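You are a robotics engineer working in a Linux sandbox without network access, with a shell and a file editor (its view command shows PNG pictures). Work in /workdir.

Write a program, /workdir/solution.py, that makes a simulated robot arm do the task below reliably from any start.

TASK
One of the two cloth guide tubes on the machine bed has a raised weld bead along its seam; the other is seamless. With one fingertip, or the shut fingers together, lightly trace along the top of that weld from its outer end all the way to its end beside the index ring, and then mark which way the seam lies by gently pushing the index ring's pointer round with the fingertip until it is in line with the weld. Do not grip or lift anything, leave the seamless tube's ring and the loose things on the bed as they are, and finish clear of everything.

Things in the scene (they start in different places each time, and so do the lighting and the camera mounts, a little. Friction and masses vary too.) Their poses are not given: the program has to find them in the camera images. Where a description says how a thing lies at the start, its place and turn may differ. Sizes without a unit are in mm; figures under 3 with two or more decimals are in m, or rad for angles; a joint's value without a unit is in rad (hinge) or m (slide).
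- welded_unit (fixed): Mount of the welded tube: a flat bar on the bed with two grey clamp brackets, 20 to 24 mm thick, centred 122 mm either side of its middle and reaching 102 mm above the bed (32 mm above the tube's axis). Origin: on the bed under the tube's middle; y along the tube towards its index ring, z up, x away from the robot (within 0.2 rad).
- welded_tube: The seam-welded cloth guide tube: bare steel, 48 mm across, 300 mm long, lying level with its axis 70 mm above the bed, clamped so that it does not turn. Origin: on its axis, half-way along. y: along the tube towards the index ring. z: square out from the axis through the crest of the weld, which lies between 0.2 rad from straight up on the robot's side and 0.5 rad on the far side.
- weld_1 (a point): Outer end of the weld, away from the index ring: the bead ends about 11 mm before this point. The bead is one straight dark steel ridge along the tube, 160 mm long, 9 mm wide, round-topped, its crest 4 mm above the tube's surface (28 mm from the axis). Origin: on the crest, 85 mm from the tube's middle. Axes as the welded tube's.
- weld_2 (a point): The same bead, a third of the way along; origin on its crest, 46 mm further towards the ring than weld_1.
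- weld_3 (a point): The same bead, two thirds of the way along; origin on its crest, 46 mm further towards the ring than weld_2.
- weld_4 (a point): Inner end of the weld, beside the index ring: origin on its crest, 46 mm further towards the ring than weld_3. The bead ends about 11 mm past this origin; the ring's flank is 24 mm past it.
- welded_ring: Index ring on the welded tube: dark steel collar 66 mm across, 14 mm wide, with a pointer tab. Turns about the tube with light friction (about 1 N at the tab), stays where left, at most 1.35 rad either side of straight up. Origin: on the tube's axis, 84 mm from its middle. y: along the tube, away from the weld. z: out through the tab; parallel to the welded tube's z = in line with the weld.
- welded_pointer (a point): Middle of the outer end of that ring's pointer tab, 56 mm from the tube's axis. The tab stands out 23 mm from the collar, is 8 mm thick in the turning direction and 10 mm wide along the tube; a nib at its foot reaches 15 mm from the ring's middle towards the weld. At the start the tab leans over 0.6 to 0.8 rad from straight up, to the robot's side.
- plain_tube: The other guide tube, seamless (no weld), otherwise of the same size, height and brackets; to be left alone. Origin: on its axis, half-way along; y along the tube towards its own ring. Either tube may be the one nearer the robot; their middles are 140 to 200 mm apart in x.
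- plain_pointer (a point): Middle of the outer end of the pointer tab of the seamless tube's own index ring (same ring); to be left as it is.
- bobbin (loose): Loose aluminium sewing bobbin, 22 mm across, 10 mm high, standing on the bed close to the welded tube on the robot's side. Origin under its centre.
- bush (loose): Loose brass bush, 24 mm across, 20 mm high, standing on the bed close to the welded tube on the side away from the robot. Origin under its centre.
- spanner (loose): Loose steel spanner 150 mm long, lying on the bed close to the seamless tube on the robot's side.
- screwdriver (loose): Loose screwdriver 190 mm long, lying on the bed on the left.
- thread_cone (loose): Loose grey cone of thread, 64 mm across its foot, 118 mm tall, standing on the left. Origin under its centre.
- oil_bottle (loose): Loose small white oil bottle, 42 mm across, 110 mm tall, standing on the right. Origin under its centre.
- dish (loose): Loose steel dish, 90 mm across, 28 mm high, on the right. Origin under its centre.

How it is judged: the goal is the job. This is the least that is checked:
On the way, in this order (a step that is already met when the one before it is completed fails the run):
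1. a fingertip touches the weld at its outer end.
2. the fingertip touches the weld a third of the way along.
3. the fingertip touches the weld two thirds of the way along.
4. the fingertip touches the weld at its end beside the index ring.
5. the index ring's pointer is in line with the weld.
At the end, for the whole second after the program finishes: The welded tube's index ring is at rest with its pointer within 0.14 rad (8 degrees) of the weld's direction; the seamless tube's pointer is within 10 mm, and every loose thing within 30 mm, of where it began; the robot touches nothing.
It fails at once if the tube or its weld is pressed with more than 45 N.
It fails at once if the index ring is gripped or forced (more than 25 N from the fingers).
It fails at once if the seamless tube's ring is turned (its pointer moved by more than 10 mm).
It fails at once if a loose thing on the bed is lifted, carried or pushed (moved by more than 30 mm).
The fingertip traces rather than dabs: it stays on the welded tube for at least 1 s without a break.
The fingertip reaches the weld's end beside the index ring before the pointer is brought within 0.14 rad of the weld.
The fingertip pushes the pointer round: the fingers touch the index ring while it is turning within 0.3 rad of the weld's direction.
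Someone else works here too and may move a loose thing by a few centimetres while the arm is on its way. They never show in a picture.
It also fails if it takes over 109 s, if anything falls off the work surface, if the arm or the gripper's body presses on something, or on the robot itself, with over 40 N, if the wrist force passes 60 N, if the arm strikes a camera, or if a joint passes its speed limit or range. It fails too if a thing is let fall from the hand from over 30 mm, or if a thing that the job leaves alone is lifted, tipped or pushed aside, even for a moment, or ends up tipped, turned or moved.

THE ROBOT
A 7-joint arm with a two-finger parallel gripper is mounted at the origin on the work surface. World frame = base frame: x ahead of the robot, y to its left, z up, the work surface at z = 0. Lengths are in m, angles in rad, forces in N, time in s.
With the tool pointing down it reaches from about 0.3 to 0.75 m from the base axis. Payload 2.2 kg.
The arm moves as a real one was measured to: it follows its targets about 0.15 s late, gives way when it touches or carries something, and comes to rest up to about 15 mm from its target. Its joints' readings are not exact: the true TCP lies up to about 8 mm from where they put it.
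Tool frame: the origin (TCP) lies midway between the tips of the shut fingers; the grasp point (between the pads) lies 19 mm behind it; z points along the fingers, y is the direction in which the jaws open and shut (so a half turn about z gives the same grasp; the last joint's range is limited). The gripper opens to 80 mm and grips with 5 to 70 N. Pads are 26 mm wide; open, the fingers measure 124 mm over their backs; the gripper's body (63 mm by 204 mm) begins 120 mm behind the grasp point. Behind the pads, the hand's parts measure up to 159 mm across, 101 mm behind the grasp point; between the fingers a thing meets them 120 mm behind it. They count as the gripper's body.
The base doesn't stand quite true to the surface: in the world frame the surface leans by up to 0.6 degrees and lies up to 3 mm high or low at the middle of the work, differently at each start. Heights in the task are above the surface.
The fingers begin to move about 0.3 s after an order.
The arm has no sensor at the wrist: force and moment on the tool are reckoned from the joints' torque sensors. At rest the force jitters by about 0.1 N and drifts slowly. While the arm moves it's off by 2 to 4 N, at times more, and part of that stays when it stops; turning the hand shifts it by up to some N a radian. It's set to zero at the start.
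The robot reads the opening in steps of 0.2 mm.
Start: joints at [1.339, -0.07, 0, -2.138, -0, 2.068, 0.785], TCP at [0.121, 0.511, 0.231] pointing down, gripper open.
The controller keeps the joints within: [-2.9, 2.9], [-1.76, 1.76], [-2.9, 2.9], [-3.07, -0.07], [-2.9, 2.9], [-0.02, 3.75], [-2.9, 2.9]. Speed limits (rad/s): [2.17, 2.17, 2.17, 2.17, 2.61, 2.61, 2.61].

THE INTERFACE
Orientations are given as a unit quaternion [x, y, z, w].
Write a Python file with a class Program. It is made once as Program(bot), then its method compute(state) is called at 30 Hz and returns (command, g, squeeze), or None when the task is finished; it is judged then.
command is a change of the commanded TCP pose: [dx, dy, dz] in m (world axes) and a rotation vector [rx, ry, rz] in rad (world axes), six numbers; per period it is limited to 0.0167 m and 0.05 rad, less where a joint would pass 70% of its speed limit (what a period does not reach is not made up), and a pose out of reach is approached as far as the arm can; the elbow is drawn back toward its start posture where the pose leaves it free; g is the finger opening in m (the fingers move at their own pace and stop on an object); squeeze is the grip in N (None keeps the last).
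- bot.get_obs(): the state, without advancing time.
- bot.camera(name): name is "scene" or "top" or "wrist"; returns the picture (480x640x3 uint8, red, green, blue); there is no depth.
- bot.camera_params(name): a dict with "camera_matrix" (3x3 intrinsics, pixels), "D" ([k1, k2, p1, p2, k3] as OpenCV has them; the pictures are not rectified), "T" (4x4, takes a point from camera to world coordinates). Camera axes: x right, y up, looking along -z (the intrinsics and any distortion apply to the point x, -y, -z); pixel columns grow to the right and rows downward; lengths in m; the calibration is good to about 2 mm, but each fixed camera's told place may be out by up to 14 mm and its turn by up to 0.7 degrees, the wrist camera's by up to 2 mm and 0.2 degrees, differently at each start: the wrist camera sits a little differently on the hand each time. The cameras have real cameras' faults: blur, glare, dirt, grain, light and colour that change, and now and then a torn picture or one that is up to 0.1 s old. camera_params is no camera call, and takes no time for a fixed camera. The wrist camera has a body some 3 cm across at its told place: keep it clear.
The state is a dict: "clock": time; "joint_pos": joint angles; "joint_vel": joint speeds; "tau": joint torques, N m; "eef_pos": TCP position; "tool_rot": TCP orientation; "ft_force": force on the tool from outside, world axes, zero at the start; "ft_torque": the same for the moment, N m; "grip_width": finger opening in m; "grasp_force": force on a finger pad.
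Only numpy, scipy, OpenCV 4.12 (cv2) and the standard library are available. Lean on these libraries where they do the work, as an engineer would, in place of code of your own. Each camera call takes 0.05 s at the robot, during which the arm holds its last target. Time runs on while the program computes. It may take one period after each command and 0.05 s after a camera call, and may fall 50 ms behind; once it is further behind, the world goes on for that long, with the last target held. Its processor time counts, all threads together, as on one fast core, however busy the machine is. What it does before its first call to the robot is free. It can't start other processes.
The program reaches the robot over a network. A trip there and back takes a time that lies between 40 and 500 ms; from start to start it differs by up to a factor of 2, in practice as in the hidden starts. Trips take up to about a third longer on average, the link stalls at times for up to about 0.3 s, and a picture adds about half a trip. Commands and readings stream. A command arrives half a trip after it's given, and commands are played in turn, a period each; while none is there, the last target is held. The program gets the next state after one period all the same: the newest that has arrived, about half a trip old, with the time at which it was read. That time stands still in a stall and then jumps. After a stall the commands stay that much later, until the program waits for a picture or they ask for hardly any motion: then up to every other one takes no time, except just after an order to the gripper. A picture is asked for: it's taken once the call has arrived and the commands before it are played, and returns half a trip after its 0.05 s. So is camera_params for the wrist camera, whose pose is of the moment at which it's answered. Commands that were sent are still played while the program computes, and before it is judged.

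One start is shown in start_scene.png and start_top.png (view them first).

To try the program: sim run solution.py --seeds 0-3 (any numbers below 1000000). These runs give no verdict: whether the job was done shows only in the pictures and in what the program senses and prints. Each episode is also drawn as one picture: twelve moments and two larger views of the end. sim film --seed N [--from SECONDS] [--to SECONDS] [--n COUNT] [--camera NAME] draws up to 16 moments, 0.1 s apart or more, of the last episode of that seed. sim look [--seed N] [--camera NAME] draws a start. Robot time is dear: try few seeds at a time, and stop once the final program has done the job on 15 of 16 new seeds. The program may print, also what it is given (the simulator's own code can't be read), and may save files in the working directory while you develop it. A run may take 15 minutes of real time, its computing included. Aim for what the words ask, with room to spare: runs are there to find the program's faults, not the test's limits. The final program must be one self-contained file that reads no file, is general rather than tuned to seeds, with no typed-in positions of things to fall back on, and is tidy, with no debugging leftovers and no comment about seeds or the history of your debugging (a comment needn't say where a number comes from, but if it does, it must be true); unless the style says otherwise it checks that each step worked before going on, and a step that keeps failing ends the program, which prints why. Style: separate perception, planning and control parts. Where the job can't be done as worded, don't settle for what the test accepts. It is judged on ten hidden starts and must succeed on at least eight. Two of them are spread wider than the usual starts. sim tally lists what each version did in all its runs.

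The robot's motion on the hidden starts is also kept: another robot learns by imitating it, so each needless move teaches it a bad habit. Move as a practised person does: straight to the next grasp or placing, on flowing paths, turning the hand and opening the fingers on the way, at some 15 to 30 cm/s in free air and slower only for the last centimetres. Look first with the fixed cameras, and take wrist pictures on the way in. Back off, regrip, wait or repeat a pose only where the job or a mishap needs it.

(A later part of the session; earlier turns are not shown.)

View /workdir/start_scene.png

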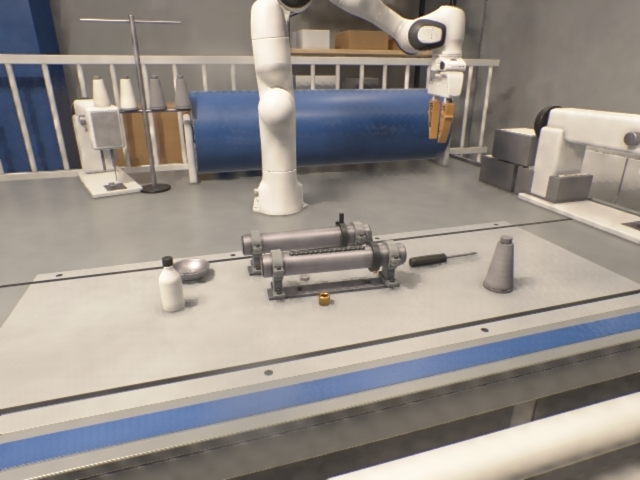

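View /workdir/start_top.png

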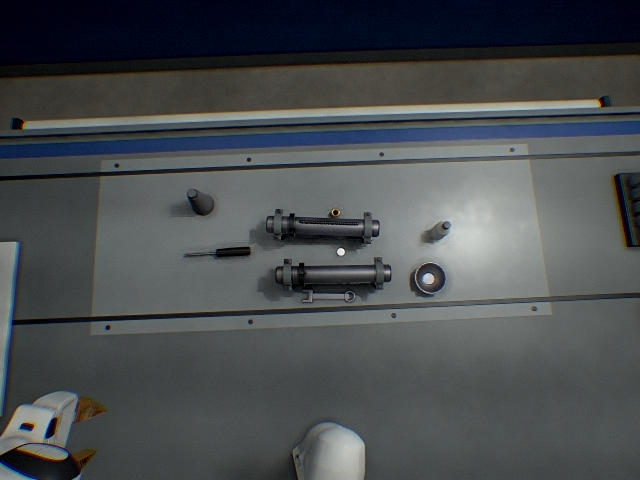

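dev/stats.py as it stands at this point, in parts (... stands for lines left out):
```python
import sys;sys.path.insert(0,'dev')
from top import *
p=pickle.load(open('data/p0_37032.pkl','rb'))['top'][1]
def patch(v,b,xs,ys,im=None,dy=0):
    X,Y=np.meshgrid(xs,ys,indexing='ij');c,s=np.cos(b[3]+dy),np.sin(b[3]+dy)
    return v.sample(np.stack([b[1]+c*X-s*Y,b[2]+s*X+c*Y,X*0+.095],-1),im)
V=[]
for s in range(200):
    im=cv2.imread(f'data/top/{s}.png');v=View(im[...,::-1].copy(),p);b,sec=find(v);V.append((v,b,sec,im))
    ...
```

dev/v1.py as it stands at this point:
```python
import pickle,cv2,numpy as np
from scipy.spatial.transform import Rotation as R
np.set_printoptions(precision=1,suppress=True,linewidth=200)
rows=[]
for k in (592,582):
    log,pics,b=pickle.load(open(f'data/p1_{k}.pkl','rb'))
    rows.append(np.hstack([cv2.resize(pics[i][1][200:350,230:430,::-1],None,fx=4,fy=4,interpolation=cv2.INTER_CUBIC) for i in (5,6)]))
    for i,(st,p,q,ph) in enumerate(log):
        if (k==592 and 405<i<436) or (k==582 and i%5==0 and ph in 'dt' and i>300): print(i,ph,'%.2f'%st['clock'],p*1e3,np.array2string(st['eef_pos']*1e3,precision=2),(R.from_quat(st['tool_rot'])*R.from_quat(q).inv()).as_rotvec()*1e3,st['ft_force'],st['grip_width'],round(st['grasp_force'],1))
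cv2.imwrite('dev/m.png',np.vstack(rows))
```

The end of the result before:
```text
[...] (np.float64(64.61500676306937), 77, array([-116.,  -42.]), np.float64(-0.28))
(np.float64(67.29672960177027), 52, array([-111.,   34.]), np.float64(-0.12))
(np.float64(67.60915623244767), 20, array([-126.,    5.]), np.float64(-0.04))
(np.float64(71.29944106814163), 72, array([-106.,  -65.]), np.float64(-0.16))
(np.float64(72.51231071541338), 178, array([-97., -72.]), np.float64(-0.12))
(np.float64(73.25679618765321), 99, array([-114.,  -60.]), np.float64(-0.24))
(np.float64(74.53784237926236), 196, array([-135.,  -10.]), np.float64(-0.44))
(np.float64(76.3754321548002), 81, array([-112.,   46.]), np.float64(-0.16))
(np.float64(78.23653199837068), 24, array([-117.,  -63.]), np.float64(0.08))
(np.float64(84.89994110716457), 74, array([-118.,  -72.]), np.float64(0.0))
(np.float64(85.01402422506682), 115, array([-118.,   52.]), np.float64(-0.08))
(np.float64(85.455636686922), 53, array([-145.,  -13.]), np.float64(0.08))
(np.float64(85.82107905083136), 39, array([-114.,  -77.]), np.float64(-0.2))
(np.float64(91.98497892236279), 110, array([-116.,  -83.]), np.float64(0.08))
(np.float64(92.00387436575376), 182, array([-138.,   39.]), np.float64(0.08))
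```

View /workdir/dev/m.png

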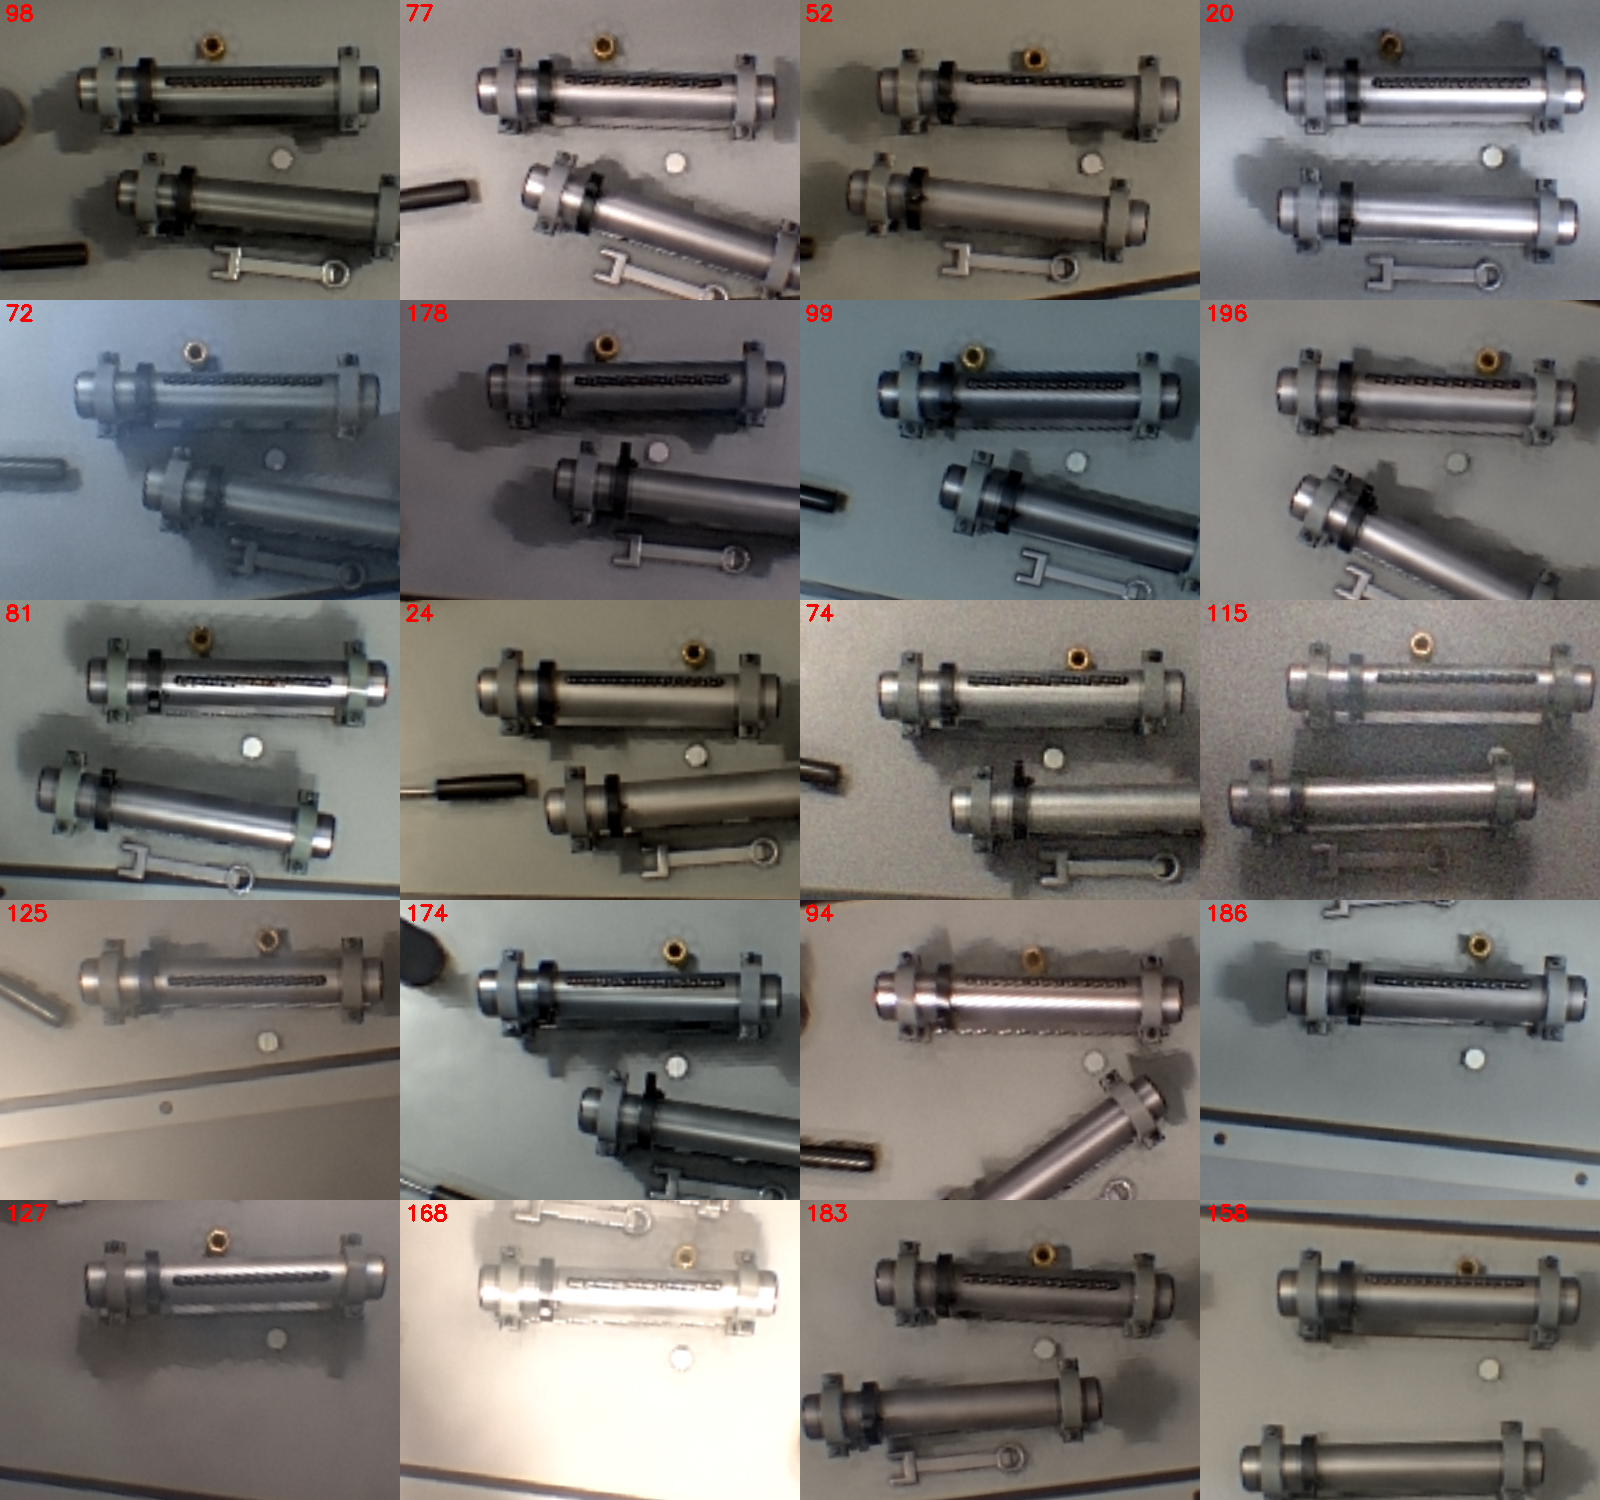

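```bash
cd /workdir; cat > dev/a_perc.py <<'E'
"""Trace the weld of a guide tube with the shut fingertips, then set its index pointer.

Perception  finds the bead from overhead and fits a model of the tube to wrist pictures.
Planning    turns the fitted tube into tool poses and paths.
Control     streams them to a compliant arm over a slow link and checks each step.

Units are m, rad, N and s. The tube frame has its origin on the axis, half-way along,
x away from the robot, y towards the index ring and z up. Angles about the tube count
from straight up towards +x.
"""
from collections import namedtuple
from dataclasses import dataclass, replace

import cv2
import numpy as np
from scipy.interpolate import BPoly
from scipy.optimize import least_squares
from scipy.spatial.transform import Rotation

cv2.setNumThreads(1)

DT = 1 / 30
X, Y, Z = np.eye(3)

AXIS_HEIGHT = 0.070
TUBE_RADIUS, TUBE_END = 0.024, 0.150
BRACKET_RADIUS, BRACKET_FACES = 0.032, (-0.132, -0.112, 0.112, 0.132)
CREST_RADIUS, BEAD_RADIUS = 0.028, 0.0045
BEAD_OUTER, BEAD_INNER = -0.096, 0.064
BEAD_MIDDLE = (BEAD_OUTER + BEAD_INNER) / 2
WELD_POINTS = (-0.085, -0.039, 0.007, 0.053)
RING_RADIUS, RING_Y, RING_HALF_WIDTH = 0.033, 0.084, 0.007
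TAB_RADIUS, TAB_HALF_THICKNESS, TAB_HALF_WIDTH = 0.056, 0.004, 0.005
TIP_HALF_WIDTH = 0.0095     # of the edge in which the shut fingers end, along tool x


class StepFailed(Exception):
    """A step of the job could not be completed."""


def radial(angle):
    """Unit vector(s) out from the tube's axis."""
    return np.stack([np.sin(angle), np.zeros_like(angle), np.cos(angle)], -1)


def tangent(angle):
    """Unit vector(s) round the tube, towards larger angles."""
    return radial(angle + np.pi / 2)


def unit(v):
    return v / np.linalg.norm(v, axis=-1, keepdims=True)


@dataclass(frozen=True)
class Tube:
    """Pose of the welded tube, and the angle at which its weld lies."""
    origin: np.ndarray
    yaw: float
    pitch: float = 0.0
    weld: float = 0.0

    @property
    def axes(self):
        return Rotation.from_euler("ZX", [self.yaw, self.pitch]).as_matrix()

    def to_world(self, points):
        return points @ self.axes.T + self.origin

    def to_local(self, points):
        return (points - self.origin) @ self.axes

    def bead(self, y):
        """Point on the bead's centre line, in the tube frame."""
        return (CREST_RADIUS - BEAD_RADIUS) * radial(self.weld) + y * Y

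    def with_weld(self, weld, eye):
        """The tube at this height that has its weld at `weld` and shows `eye` the same bead."""
        turned = replace(self, weld=weld)
        ray = self.to_world(self.bead(BEAD_MIDDLE)) - eye
        bead = turned.to_world(turned.bead(BEAD_MIDDLE)) - eye
        return replace(turned, origin=self.origin + ray * bead[2] / ray[2] - bead)


# ======================================================================== perception

class View:
    """A picture with the camera's calibration and pose."""

    def __init__(self, image, params, pose):
        self.image = image
        self.matrix, self.distortion = np.asarray(params["camera_matrix"]), params["D"]
        self.axes, self.eye = np.array(pose[:3, :3]), np.array(pose[:3, 3])
        # On a log scale, contrasts hardly depend on the exposure.
        self.colour = cv2.GaussianBlur(np.log(image.astype(np.float32) + 12), (0, 0), 0.6)
        self.grey = cv2.cvtColor(self.colour, cv2.COLOR_RGB2GRAY)

    def project(self, points):
        """Pixels of world points (cv2.projectPoints is too slow for whole grids)."""
        cam = (points - self.eye) @ self.axes
        x, y = -cam[..., 0] / cam[..., 2], cam[..., 1] / cam[..., 2]
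        k1, k2, p1, p2, k3 = self.distortion
        r2 = np.minimum(x * x + y * y, 1.5)
        gain = 1 + r2 * (k1 + r2 * (k2 + r2 * k3))
        u = x * gain + 2 * p1 * x * y + p2 * (r2 + 2 * x * x)
        v = y * gain + 2 * p2 * x * y + p1 * (r2 + 2 * y * y)
        return np.stack([u, v], -1) * np.diag(self.matrix)[:2] + self.matrix[:2, 2]


class WristView(View):
    """A wrist picture with the fingers shut, whose tip reveals how the camera sits."""

    def __init__(self, image, params, tool_pose, mount):
        super().__init__(image, params, tool_pose @ mount)
        self.grey = cv2.GaussianBlur(self.grey, (0, 0), 1.2)
        corner = tool_pose[:3, 3] + TIP_HALF_WIDTH * tool_pose[:3, 0]
        expected = self.project(corner)
        self.apex = self._find_apex(expected)
        du, dv = (self.apex - expected) * np.linalg.norm(corner - self.eye) / self.matrix[0, 0]
        self.eye += self.axes @ [-du, dv, 0]

    def _find_apex(self, expected, reach=10, half=24):
        """Pixel of the tip of the orange wedge that the fingers form."""
        u, v = np.round(expected).astype(int)
        size = half + reach
        patch = self.colour[v - size:v + size + 1, u - size:u + size + 1]
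        dv, du = np.mgrid[-half:half + 1, -half:half + 1]
        wedge = np.clip(dv - np.maximum(0.68 * np.abs(du) - 2.5, 0) + 0.5, 0, 1)
        match = cv2.matchTemplate(patch[..., 0] - patch[..., 2], wedge.astype(np.float32),
                                  cv2.TM_CCOEFF_NORMED)
        _, best, _, place = cv2.minMaxLoc(match)
        shift = np.array(place) - reach
        return shift + [u, v] if best > 0.6 and np.abs(shift).max() < reach else expected

    def shows(self, pixels):
        """Which pixels lie in the picture and clear of the fingers."""
        du, dv = np.moveaxis(pixels - self.apex, -1, 0)
        inside = (pixels > 6) & (pixels < np.array(self.image.shape[1::-1]) - 6)
        return inside.all(-1) & (dv < 0.68 * np.abs(du) - 10)


def sample(image, pixels):
    """Bilinear samples of an image at an array of pixels."""
    flat = pixels.reshape(len(pixels), -1, 2).astype(np.float32)
    values = cv2.remap(image, flat, None, cv2.INTER_LINEAR, borderMode=cv2.BORDER_REPLICATE)
    return values.reshape(pixels.shape[:-1] + image.shape[2:])


CELL = 0.002    # of the plan in which the bead is sought


def bead_response(plan):
    """How much each cell of a plan (rows x, columns y) looks like the middle of the bead.

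    The bead is a thin, dark, rippled line that stops at both ends, with the dark ring
    just past one of them. Sizes here are in cells.
    """
    def at(values, rows, columns):
        return np.roll(values, (-rows, -columns), (0, 1))

    def valley(values, rows, columns):
        return np.minimum(at(values, rows, columns), at(values, -rows, -columns)) - values

    def along(values):
        return cv2.blur(values, (75, 1))

    smooth = cv2.blur(plan, (3, 3))
    line = along(np.sqrt(np.clip(valley(cv2.blur(plan, (9, 3)), 4, 0), 0, 0.8))) ** 2
    bright = cv2.dilate(smooth, np.ones((1, 5)))
    ends = np.minimum.reduce([at(bright, 0, n) for n in (43, -44, -53)]) - along(smooth)
    band = cv2.erode(valley(cv2.blur(plan, (5, 5)), 0, 7), np.ones((11, 1)))
    ring = at(cv2.dilate(band, np.ones((7, 5))), -4, 50)
    response = np.cbrt(line * np.clip(ends, 0, 1) * np.clip(ring, 0, 0.3))
    response[:12] = response[-12:] = response[:, :62] = response[:, -62:] = 0
    return response


def find_beads(view, centre, half_size, yaws):
    """Places in a level window that look like the welded tube, as (score, Tube), best first."""
    xs, ys = (np.arange(c - h, c + h, CELL) for c, h in zip(centre, half_size))
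    height = AXIS_HEIGHT + CREST_RADIUS - BEAD_RADIUS
    grid = np.stack(np.broadcast_arrays(xs[:, None], ys, height), -1)
    plan = sample(view.grey, view.project(grid))
    found = []
    for yaw in yaws:
        turn = cv2.getRotationMatrix2D((len(ys) / 2, len(xs) / 2), np.degrees(yaw), 1)
        response = bead_response(cv2.warpAffine(
            plan, turn, plan.shape[::-1], flags=cv2.INTER_LINEAR | cv2.WARP_INVERSE_MAP,
            borderMode=cv2.BORDER_REPLICATE))
        for _ in range(2):
            _, score, _, peak = cv2.minMaxLoc(response)
            cv2.ellipse(response, peak, (50, 20), 0, 0, 360, 0, -1)
            column, row = turn @ [*peak, 1]
            tube = Tube(np.array([xs[0] + row * CELL, ys[0] + column * CELL, AXIS_HEIGHT]), yaw)
            found.append((score, replace(tube, origin=tube.to_world(-BEAD_MIDDLE * Y))))
    distinct = []
    for score, tube in sorted(found, key=lambda item: -item[0]):
        if all(np.linalg.norm(tube.origin - other.origin) > 0.06 for _, other in distinct):
            distinct.append((score, tube))
    return distinct


def survey(view):
    """Candidates for the welded tube within the arm's reach, likeliest first."""
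    found = find_beads(view, (0.55, 0.0), (0.32, 0.44), np.arange(-0.36, 0.361, 0.03))
    return [tube for score, tube in found
            if score > 0.1 and 0.3 < np.hypot(*tube.origin[:2]) < 0.8]


def segments(points):
    return np.stack([points[:-1], points[1:]], 1)


def bead_outline(tube, eye):
    """The bead's outline seen from `eye`, as short segments; all in the tube frame."""
    ends = tube.bead(BEAD_OUTER + BEAD_RADIUS), tube.bead(BEAD_INNER - BEAD_RADIUS)
    side = unit(np.cross(Y, eye - ends[0]))
    arc = np.linspace(0.3, np.pi - 0.3, 6)[:, None]
    parts = []
    for sign, end in zip((-1, 1), ends):
        out = sign * unit(np.cross(eye - end, side))
        parts.append(np.linspace(*ends, 15) + sign * BEAD_RADIUS * side)
        parts.append(end + BEAD_RADIUS * (np.cos(arc) * side + np.sin(arc) * out))
    return np.concatenate([segments(part) for part in parts])


def body_outline(eye):
    """Edges of the tube, the ring and the brackets seen from `eye`, likewise."""
    def visible_arc(radius, share, count):
        half = share * np.arccos(radius / np.hypot(eye[0], eye[2]))
        return radius * radial(np.arctan2(eye[0], eye[2]) + np.linspace(-half, half, count))

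    flanks = RING_Y - RING_HALF_WIDTH, RING_Y + RING_HALF_WIDTH
    sides = [(TUBE_RADIUS, -0.100, 0.068, 16), (TUBE_RADIUS, -0.148, -0.138, 3),
             (TUBE_RADIUS, 0.138, 0.148, 3), (RING_RADIUS, *flanks, 4)]
    rims = ([(TUBE_RADIUS, y) for y in (-TUBE_END, TUBE_END)] + [(RING_RADIUS, flanks[1])]
            + [(BRACKET_RADIUS, y) for y in BRACKET_FACES])
    parts = [point + np.linspace(start * Y, stop * Y, count)
             for radius, start, stop, count in sides for point in visible_arc(radius, 1, 2)]
    parts += [visible_arc(radius, 0.85, 11) + y * Y for radius, y in rims]
    return np.concatenate([segments(part) for part in parts])


def edge_profiles(view, edges, reach):
    """Contrast across world segments, at offsets of up to `reach` pixels either way.

    Returns each segment's middle and normal in the picture, the offsets, and the contrasts,
    which are zero where the segment is hidden.
    """
    start, stop = np.moveaxis(view.project(edges), 1, 0)
    middle, normal = (start + stop) / 2, unit(stop - start)[:, ::-1] * [1, -1]
    steps = np.arange(-reach - 1, reach + 1.25, 0.5)
    feet = np.linspace(start, stop, 5, axis=1)
    pixels = feet[:, :, None] + steps[:, None] * normal[:, None, None]
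    profile = sample(view.colour, pixels).mean(1)
    contrast = np.linalg.norm(profile[:, 4:] - profile[:, :-4], axis=-1)
    return middle, normal, steps[2:-2], contrast * (view.shows(start) & view.shows(stop))[:, None]


def edge_support(view, edges):
    """From 0 to 1: how clearly the picture shows these world segments."""
    contrast = edge_profiles(view, edges, 0.5)[3].max(1)
    return np.mean(contrast / (contrast + 0.15))


def snap_to_edges(view, tube, reach, with_body):
    """Move the model onto the nearest edges; returns it and the share of edges that agree."""
    eye = tube.to_local(view.eye)
    bead = bead_outline(tube, eye)
    edges = np.concatenate([bead, body_outline(eye)]) if with_body else bead
    on_bead = (np.arange(len(edges)) < len(bead))[:, None]
    middle, normal, offsets, contrast = edge_profiles(view, tube.to_world(edges), reach)
    peaks = np.where(contrast >= cv2.dilate(contrast, np.ones((1, 3))), contrast, 0)
    peaks[:, [0, -1]] = 0
    best = np.argmax(peaks * np.exp(-0.5 * (offsets / reach) ** 2), 1)
    strength = peaks[np.arange(len(edges)), best]
    weight = strength / (strength + 0.08)
    target = middle + offsets[best, None] * normal
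    points = edges.mean(1)

    def misfit(values):
        model = Tube(values[:3], *values[3:])
        moved = model.to_world(points + on_bead * (model.bead(0) - tube.bead(0)))
        return ((view.project(moved) - target) * normal).sum(1)

    def residuals(values):
        prior = [(values[2] - AXIS_HEIGHT) / 0.010, values[4] / 0.015, (values[5] - tube.weld) / 0.3]
        return np.r_[weight * misfit(values), prior]

    guess = np.r_[tube.origin, tube.yaw, tube.pitch, tube.weld]
    values = least_squares(residuals, guess, loss="soft_l1", f_scale=0.5, x_scale="jac",
                           ftol=1e-3, max_nfev=12).x
    agree = (np.abs(misfit(values)) < 1.2) & (strength > 0.04)
    return Tube(values[:3], *values[3:]), agree.sum() / max(contrast.any(1).sum(), len(edges) / 2)


def fit_tube(view, guess):
    """The welded tube in a wrist picture, or None if it isn't clearly seen near `guess`."""
    score, tube = find_beads(view, guess.to_world(BEAD_MIDDLE * Y), (0.09, 0.19),
                             guess.yaw + np.arange(-0.1, 0.101, 0.02))[0]
    if score < 0.12:
        return None
    for reach in (7, 4):
        tube, bead_share = snap_to_edges(view, tube, reach, with_body=False)
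    outline = body_outline(tube.to_local(view.eye))
    tube = max((tube.with_weld(weld, view.eye) for weld in np.arange(-0.4, 0.71, 0.025)),
               key=lambda option: edge_support(view, option.to_world(outline)))
    for reach in (4, 3, 2):
        tube, share = snap_to_edges(view, tube, reach, with_body=True)
    view.q = score, bead_share, share  #DEV
    plausible = bead_share > 0.7 and share > 0.55 and abs(tube.origin[2] - AXIS_HEIGHT) < 0.02
    return tube if plausible else None


def find_pointer(view, tube, angles):
    """Which of `angles` the pointer is at, or None: where its dark outline leaves the collar's."""
    circle = RING_RADIUS * radial(np.linspace(0, 2 * np.pi, 40))
    collar = np.concatenate([circle + (RING_Y + side * RING_HALF_WIDTH) * Y for side in (-1, 1)])
    open_view = np.ones(view.grey.shape, np.float32)
    hull = cv2.convexHull(np.round(view.project(tube.to_world(collar))).astype(np.int32))
    cv2.fillConvexPoly(open_view, hull, 0)
    box = np.array([[t, RING_Y + y, r] for t in (-TAB_HALF_THICKNESS, TAB_HALF_THICKNESS)
                    for y in (-TAB_HALF_WIDTH, TAB_HALF_WIDTH) for r in (RING_RADIUS, TAB_RADIUS)])

    def darker_inside(angle):
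        corners = view.project(tube.to_world(box @ [tangent(angle), Y, radial(angle)]))
        start = cv2.convexHull(corners.astype(np.float32))[:, 0]
        side = np.roll(start, -1, 0) - start
        out = 1.5 * unit(side)[:, None, ::-1] * [1, -1]
        rim = start[:, None] + np.linspace(0.05, 0.95, 12)[:, None] * side[:, None]
        step = sample(view.grey, rim + out) - sample(view.grey, rim - out)
        seen = sample(open_view, rim + out) * view.shows(rim)
        return (np.tanh(step / 0.25) * seen).mean(1) @ np.linalg.norm(side, axis=1)

    scores = [darker_inside(angle) for angle in angles]
    view.ps = scores  #DEV
    return angles[np.argmax(scores)] if max(scores) > 10 else None
E
cat > dev/vis.py <<'E'
import cv2,numpy as np
def draw(S,v,t,a,k=2.5):
    im=cv2.resize(v.image[...,::-1],None,fx=k,fy=k,interpolation=cv2.INTER_CUBIC)
    if t is None: return cv2.resize(im,(int(640*k),int(170*k)))
    e=t.to_local(v.eye);f=lambda p:tuple(np.round((p+.5)*k-.5).astype(int))
    for s in v.project(t.to_world(np.concatenate([S.bead_outline(t,e),S.body_outline(e)]))): cv2.circle(im,f(s.mean(0)),1,(0,0,255),-1)
    if a is not None:
        for tt in(-.004,.004):
            for y in (.079,.089):
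                for r in (.033,.056): cv2.circle(im,f(v.project(t.to_world(tt*S.tangent(a)+y*S.Y+r*S.radial(a)))),2,(0,255,0),-1)
    c=int(np.clip(v.project(t.origin)[1]-75,0,310)*k);return im[c:c+int(170*k)]
E
cat > dev/t1.py <<'E'
import sys;sys.path.insert(0,'dev')
import a_perc as S,pickle,numpy as np,cv2,time
from vis import draw
from scipy.spatial.transform import Rotation as R
np.set_printoptions(precision=3,suppress=True,linewidth=200)
def TP(st):
    T=np.eye(4);T[:3,:3]=R.from_quat(st['tool_rot']).as_matrix();T[:3,3]=st['eef_pos'];return T
d=pickle.load(open('data/p0_37032.pkl','rb'));M=np.linalg.inv(TP(d['st']))@d['wrist'][1]['T']
out=[]
for k in (592,582,436):
    log,pics,b=pickle.load(open(f'data/p1_{k}.pkl','rb'))
    t0=time.time();g=S.survey(S.View(pics[0][1],pics[0][2],pics[0][2]['T']))[0];print(g,time.time()-t0)
    for i in range(2,8):
        _,im,p,st=pics[i];t0=time.time();v=S.WristView(im,p,TP(st),M);t=S.fit_tube(v,g)
        a=t and S.find_pointer(v,t,np.arange(-1.,.8,.01))
        print(i,v.apex,t and (t.origin*1e3,np.array([t.yaw,t.pitch,t.weld])),a and round(a,2),a and round(max(v.ps)),np.array(getattr(v,'q',0)),round(time.time()-t0,2),(p['T']-TP(st)@M)[:3,3]*1e3)
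        if i==2 or (i==7 and k==592): out.append(draw(S,v,t,a))
cv2.imwrite('dev/m.png',np.vstack(out))
E
python3 dev/t1.py
```

View /workdir/dev/m.png

```text
Tube(origin=array([ 0.596, -0.043,  0.07 ]), yaw=np.float64(-0.1499999999999998), pitch=0.0, weld=0.0) 0.10916590690612793
2 [330 272] (array([578.713, -44.133,  70.513]), array([-0.189,  0.01 ,  0.221])) -0.66 62 [0.371 0.921 0.697] 0.09 [ 0.    -0.004 -0.003]
3 [330 272] None None None [0.363 0.842 0.526] 0.08 [ 0.002 -0.002 -0.001]
4 [330 272] (array([577.563, -49.503,  67.783]), array([-0.186, -0.004,  0.218])) -0.43 40 [0.307 0.867 0.571] 0.12 [ 0.    -0.005 -0.004]
5 [330 272] (array([579.937, -43.264,  72.574]), array([-0.183, -0.011,  0.225])) -0.69 105 [0.246 1.    0.839] 0.12 [ 0.001 -0.005 -0.003]
6 [331 272] (array([578.2  , -40.205,  68.544]), array([-0.179, -0.003,  0.221])) -0.55 85 [0.259 0.96  0.68 ] 0.11 [ 0.001 -0.005 -0.002]
7 [330 272] (array([577.472, -40.861,  71.674]), array([-0.186,  0.001,  0.226])) 0.79 18 [0.308 0.926 0.819] 0.12 [ 0.002 -0.004 -0.002]
Tube(origin=array([0.582, 0.061, 0.07 ]), yaw=np.float64(0.03000000000000036), pitch=0.0, weld=0.0) 0.09540104866027832
2 [329 271] (array([589.314,  67.458,  65.198]), array([ 0.012, -0.018, -0.145])) -0.55 40 [0.367 0.947 0.743] 0.08 [ 0.    -0.006 -0.002]
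3 [329 271] None None None [0.249 0.658 0.475] 0.05 [ 0.001 -0.004 -0.   ]
4 [329 271] None None None [0.234 0.658 0.568] 0.06 [ 0.    -0.003 -0.002]
5 [330 270] None None None 0 0.01 [ 0.001 -0.    -0.   ]
6 [330 269] (array([585.448,  66.946,  66.784]), array([ 0.008,  0.004, -0.188])) -0.89 39 [0.373 0.914 0.664] 0.08 [ 0.     0.002 -0.001]
7 [329 271] (array([586.383,  67.848,  65.102]), array([ 0.013, -0.011, -0.175])) -0.32 34 [0.344 0.914 0.646] 0.08 [-0.    -0.001 -0.002]
Tube(origin=array([0.439, 0.051, 0.07 ]), yaw=np.float64(-0.17999999999999983), pitch=0.0, weld=0.0) 0.08864021301269531
2 [329 269] (array([445.156,  49.256,  72.477]), array([-0.193,  0.003,  0.169])) -0.63 68 [0.414 0.895 0.717] 0.08 [-0.     0.001 -0.002]
3 [329 269] (array([446.323,  50.029,  71.536]), array([-0.197,  0.001,  0.151])) -0.65 91 [0.394 0.895 0.694] 0.1 [-0.001  0.002 -0.002]
4 [328 269] (array([445.951,  47.469,  74.788]), array([-0.194,  0.004,  0.158])) -0.62 77 [0.406 0.895 0.825] 0.11 [-0.001  0.003 -0.002]
5 [328 268] (array([445.21 ,  50.35 ,  72.633]), array([-0.196,  0.001,  0.146])) -0.63 32 [0.33  0.972 0.714] 0.09 [-0.001  0.001 -0.002]
6 [328 269] (array([442.951,  51.613,  70.978]), array([-0.194,  0.016,  0.159])) -0.64 95 [0.405 0.917 0.688] 0.08 [-0.002  0.003 -0.004]
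7 [329 269] (array([442.703,  52.046,  70.143]), array([-0.194,  0.019,  0.159])) -0.5 54 [0.39  0.917 0.743] 0.08 [-0.001  0.003 -0.003]
```

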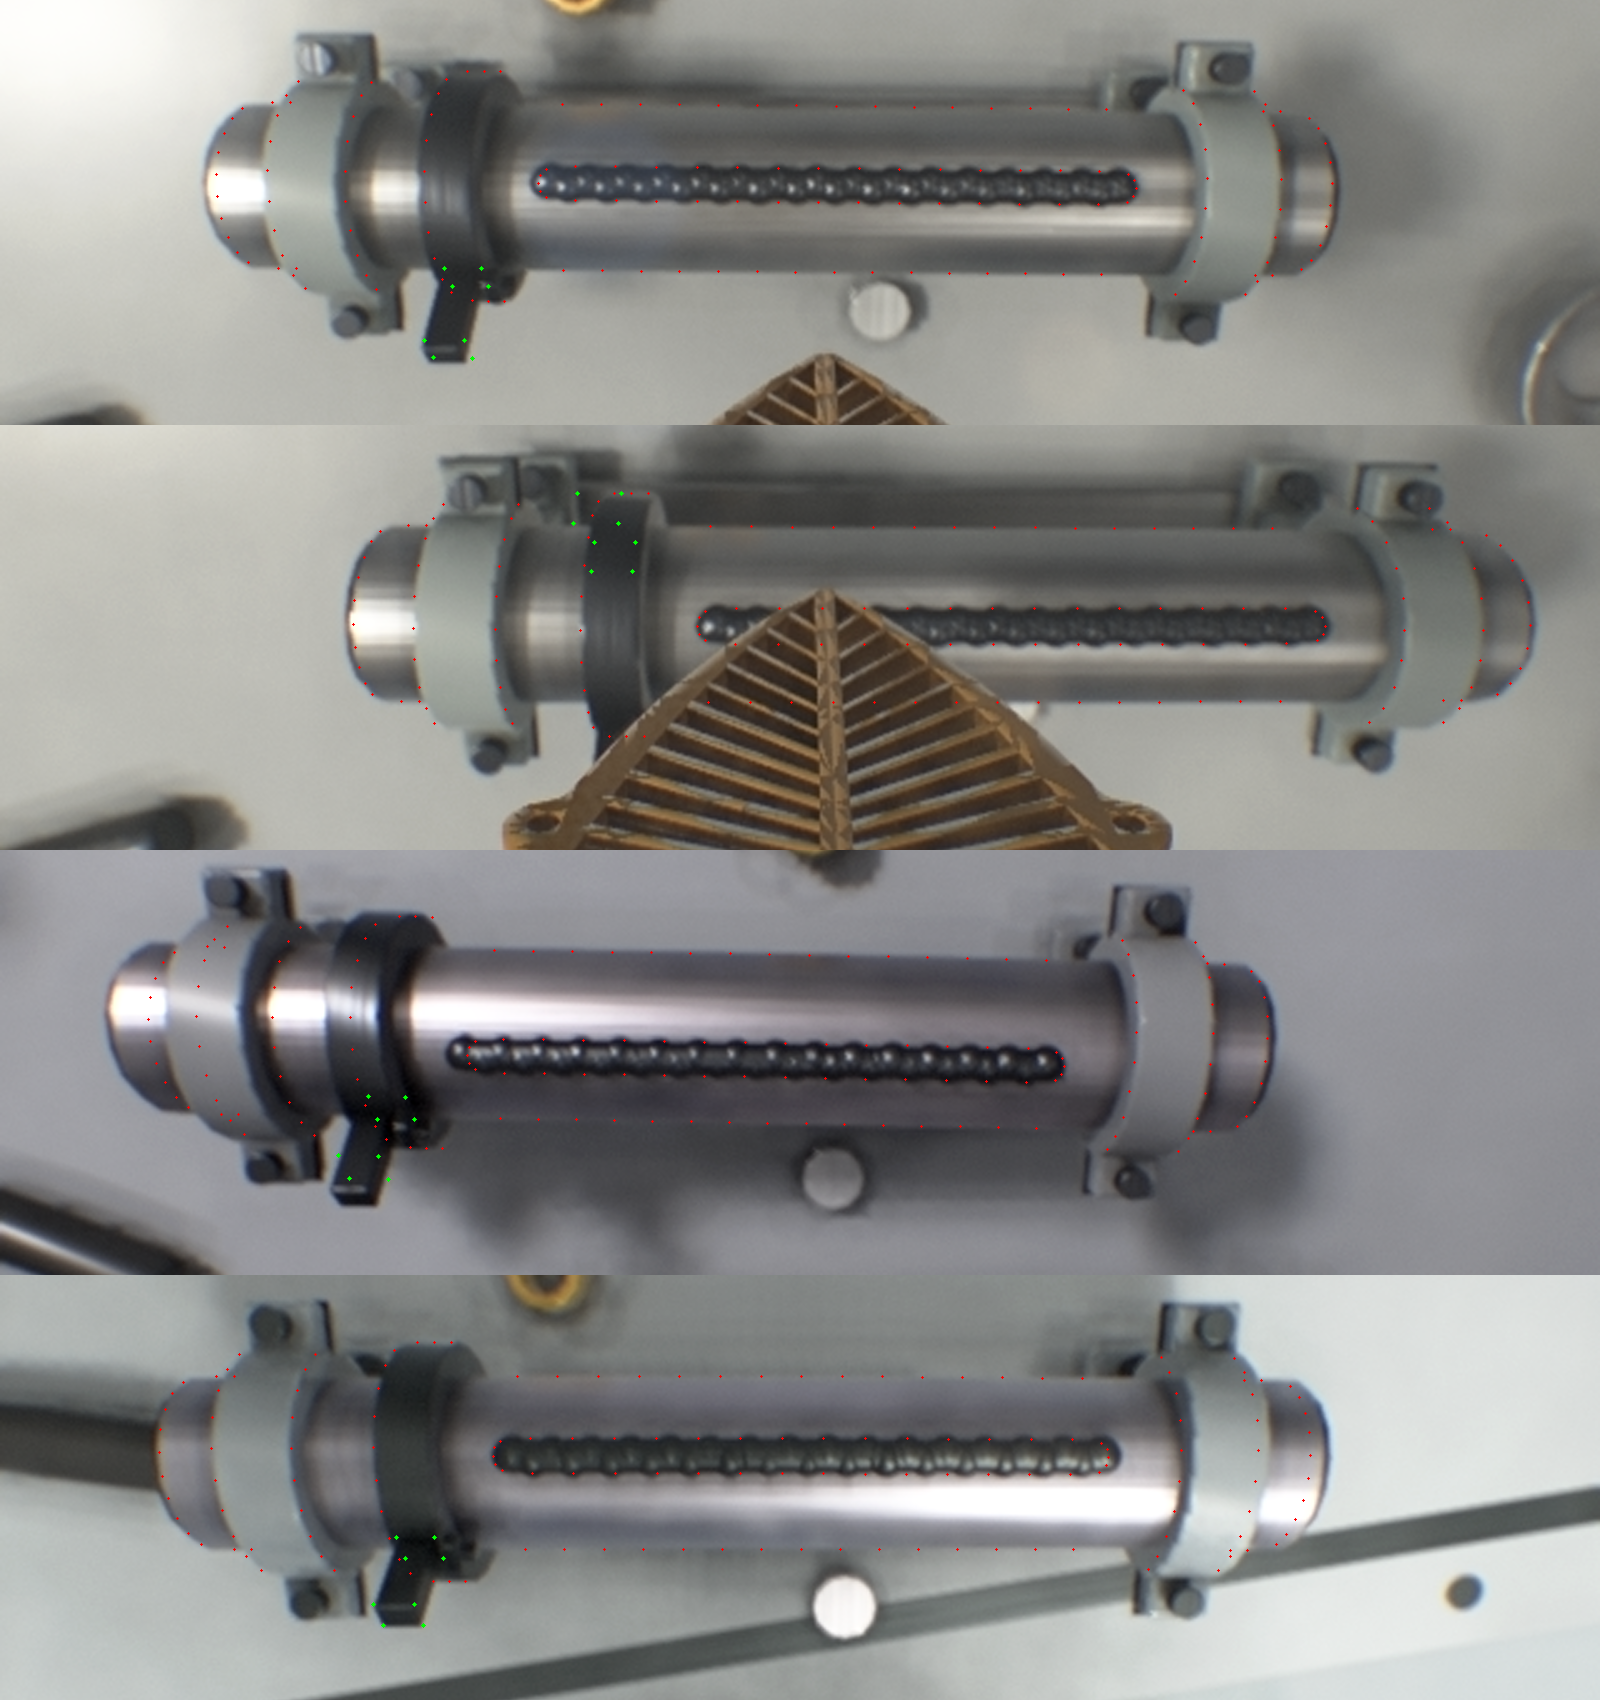

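```bash
cd /workdir; python3 - <<'E'
s=open('dev/a_perc.py').read()
a=s.index("def edge_profiles");b=s.index("def find_pointer")
s=s[:a]+'''def edge_contrast(view, edges, offsets):
    """Contrast across world segments, at the given offsets in pixels along their normals.

    Returns each segment's middle and normal in the picture, and the contrasts, which are
    zero where the segment is hidden.
    """
    start, stop = np.moveaxis(view.project(edges), 1, 0)
    middle, normal = (start + stop) / 2, unit(stop - start)[:, ::-1] * [1, -1]
    across = normal[:, None]
    step = 0
    for share in (-0.3, 0, 0.3):
        pixels = (middle + share * (stop - start))[:, None] + offsets[:, None] * across
        step += (sample(view.colour, pixels + across) - sample(view.colour, pixels - across)) / 3
    seen = view.shows(start) & view.shows(stop)
    return middle, normal, np.linalg.norm(step, axis=-1) * seen[:, None]


def best_supported(view, options, outline):
    """The tube among `options` on which `outline` lies best along the picture's edges."""
    edges = np.concatenate([tube.to_world(outline) for tube in options])
    contrast = edge_contrast(view, edges, np.zeros(1))[2].reshape(len(options), -1)
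    return options[np.argmax((contrast / (contrast + 0.15)).sum(1))]


def snap_to_edges(view, tube, reach, with_body):
    """Move the model onto edges within `reach` pixels; returns it and the share that agree."""
    eye = tube.to_local(view.eye)
    bead = bead_outline(tube, eye)
    edges = np.concatenate([bead, body_outline(eye)]) if with_body else bead
    on_bead = (np.arange(len(edges)) < len(bead))[:, None]
    offsets = np.arange(-reach, reach + 0.1, 0.25)
    middle, normal, contrast = edge_contrast(view, tube.to_world(edges), offsets)
    peaks = np.where(contrast >= cv2.dilate(contrast, np.ones((1, 3))), contrast, 0)
    peaks[:, [0, -1]] = 0
    best = np.argmax(peaks * np.exp(-0.5 * (offsets / reach) ** 2), 1)
    strength = peaks[np.arange(len(edges)), best]
    weight = strength / (strength + 0.08)
    target = middle + offsets[best, None] * normal
    points = edges.mean(1)
    guess = np.r_[tube.origin, tube.yaw, tube.pitch, tube.weld]
    prior = np.r_[tube.origin[:2], AXIS_HEIGHT, tube.yaw, 0, tube.weld]
    spread = np.array([0.03, 0.03, 0.01, 0.3, 0.01, 0.3])

    def misfit(values):
        model = Tube(values[:3], *values[3:])
        moved = model.to_world(points + on_bead * (model.bead(0) - tube.bead(0)))
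        return ((view.project(moved) - target) * normal).sum(1)

    values = least_squares(lambda v: np.r_[weight * misfit(v), (v - prior) / spread], guess,
                           loss="soft_l1", f_scale=0.5, x_scale=spread, ftol=1e-3, max_nfev=15).x
    agree = (np.abs(misfit(values)) < 1.2) & (strength > 0.04)
    view.res = misfit(values), strength  #DEV
    return Tube(values[:3], *values[3:]), agree.sum() / max(contrast.any(1).sum(), len(edges) / 2)


def fit_tube(view, guess):
    """The welded tube in a wrist picture, or None if it isn't clearly seen near `guess`."""
    score, tube = find_beads(view, guess.to_world(BEAD_MIDDLE * Y), (0.09, 0.19),
                             guess.yaw + np.arange(-0.1, 0.101, 0.02))[0]
    if score < 0.12:
        return None
    for reach in (6, 3):
        tube, bead_share = snap_to_edges(view, tube, reach, with_body=False)
    eye = tube.to_local(view.eye)
    body, welds = body_outline(eye), np.arange(-0.4, 0.71, 0.02)
    tube = best_supported(view, [tube.with_weld(weld, view.eye) for weld in welds], body)
    to_eye = unit(tube.to_local(view.eye) - tube.bead(BEAD_MIDDLE))
    shifts = np.array([along * Y + nearer * to_eye for along in np.linspace(-0.004, 0.004, 11)
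                       for nearer in np.linspace(-0.012, 0.012, 19)])
    tube = best_supported(view, [replace(tube, origin=place) for place in tube.to_world(shifts)],
                          np.concatenate([bead_outline(tube, eye), body]))
    tube = best_supported(view, [tube.with_weld(weld, view.eye) for weld in welds], body)
    for reach in (3, 2):
        tube, share = snap_to_edges(view, tube, reach, with_body=True)
    view.q = score, bead_share, share  #DEV
    plausible = bead_share > 0.6 and share > 0.55 and abs(tube.origin[2] - AXIS_HEIGHT) < 0.02
    return tube if plausible else None


'''+s[b:]
s=s.replace('''        self.grey = cv2.GaussianBlur(self.grey, (0, 0), 1.2)
''','').replace('''        self.eye += self.axes @ [-du, dv, 0]
''','''        self.eye += self.axes @ [-du, dv, 0]
        glint = cv2.getStructuringElement(cv2.MORPH_ELLIPSE, (5, 5))
        self.colour = cv2.morphologyEx(self.colour, cv2.MORPH_OPEN, glint)
        self.grey = cv2.cvtColor(self.colour, cv2.COLOR_RGB2GRAY)
''')
open('dev/a_perc.py','w').write(s)
s=open('dev/t1.py').read()
s=s.replace(",(p['T']-TP(st)@M)[:3,3]*1e3)",")\n        if t: G=np.cumsum([0,14,5,14,5,15,15,2,2,2,2,3,3]+[10]*7);RES.append([np.median(v.res[0][a:b][v.res[1][a:b]>.04]) for a,b in zip(G,G[1:])])").replace("out=[]","out=[];RES=[];import warnings;warnings.simplefilter('ignore')")+"print(np.nanmedian(RES,0).round(1));print(np.nanstd(RES,0).round(1))"
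open('dev/t1.py','w').write(s)
E
python3 dev/t1.py
```

View /workdir/dev/m.png

```text
Tube(origin=array([ 0.596, -0.043,  0.07 ]), yaw=np.float64(-0.1499999999999998), pitch=0.0, weld=0.0) 0.09497785568237305
2 [330 272] (array([579.296, -43.031,  72.283]), array([-0.189,  0.004,  0.217])) -0.71 75 [0.409 1.    0.783] 0.09
3 [330 272] (array([577.295, -45.283,  62.867]), array([-0.181, -0.03 ,  0.239])) -0.47 30 [0.406 0.842 0.649] 0.09
4 [330 272] (array([577.193, -44.145,  64.736]), array([-0.176, -0.022,  0.224])) -0.49 47 [0.33  0.833 0.681] 0.09
5 [330 272] (array([579.598, -42.558,  71.44 ]), array([-0.187, -0.001,  0.228])) -0.69 108 [0.264 1.    0.785] 0.09
6 [331 272] (array([579.799, -38.616,  71.64 ]), array([-0.182, -0.001,  0.227])) -0.69 122 [0.277 0.96  0.68 ] 0.09
7 [330 272] (array([577.484, -40.869,  71.723]), array([-0.187,  0.003,  0.23 ])) 0.79 15 [0.327 0.923 0.797] 0.09
Tube(origin=array([0.582, 0.061, 0.07 ]), yaw=np.float64(0.03000000000000036), pitch=0.0, weld=0.0) 0.09669208526611328
2 [329 271] (array([589.802,  70.125,  72.8  ]), array([ 0.008, -0.001, -0.131])) -0.74 75 [0.404 0.921 0.882] 0.1
3 [329 271] (array([590.282,  69.144,  67.903]), array([ 0.01 , -0.014, -0.145])) -0.86 47 [0.263 0.895 0.788] 0.1
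4 [329 271] (array([589.046,  68.833,  63.566]), array([ 0.017, -0.031, -0.197])) -0.72 35 [0.24  0.789 0.709] 0.09
5 [330 270] None None None 0 0.01
6 [330 269] (array([586.643,  72.172,  72.547]), array([ 0.009,  0.   , -0.152])) -0.74 113 [0.4   0.914 0.704] 0.1
7 [329 271] (array([587.949,  72.043,  72.328]), array([ 0.009,  0.002, -0.146])) -0.73 88 [0.389 0.914 0.819] 0.1
Tube(origin=array([0.439, 0.051, 0.07 ]), yaw=np.float64(-0.17999999999999983), pitch=0.0, weld=0.0) 0.09389257431030273
2 [329 269] (array([445.297,  47.779,  75.593]), array([-0.192, -0.003,  0.161])) -0.62 67 [0.43  0.921 0.776] 0.1
3 [329 269] (array([447.232,  47.014,  75.572]), array([-0.19 , -0.005,  0.123])) -0.63 89 [0.411 0.895 0.818] 0.1
4 [328 269] (array([446.099,  47.381,  74.875]), array([-0.194,  0.005,  0.154])) -0.62 74 [0.422 0.947 0.833] 0.09
5 [328 268] (array([445.458,  47.865,  75.563]), array([-0.197,  0.009,  0.163])) -0.63 29 [0.311 0.889 0.758] 0.09
6 [328 269] (array([442.815,  51.66 ,  71.214]), array([-0.19 ,  0.01 ,  0.166])) -0.63 97 [0.42  0.889 0.616] 0.09
7 [329 269] (array([443.319,  50.689,  74.922]), array([-0.189, -0.002,  0.181])) -0.56 50 [0.401 0.889 0.811] 0.1
[-0.3 -0.2  0.2  0.4  0.1 -0.1  0.3 -0.3  0.7 -0.4 -0.  -0.4  0.1 -0.2  0.3 -0.6  0.3 -0.4  0.6]
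[0.2 0.7 0.2 0.8 0.7 0.5 0.7 0.5 0.7 0.6 0.6 0.7 0.2 0.3 0.2 0.3 0.4 0.5 0.3]
```

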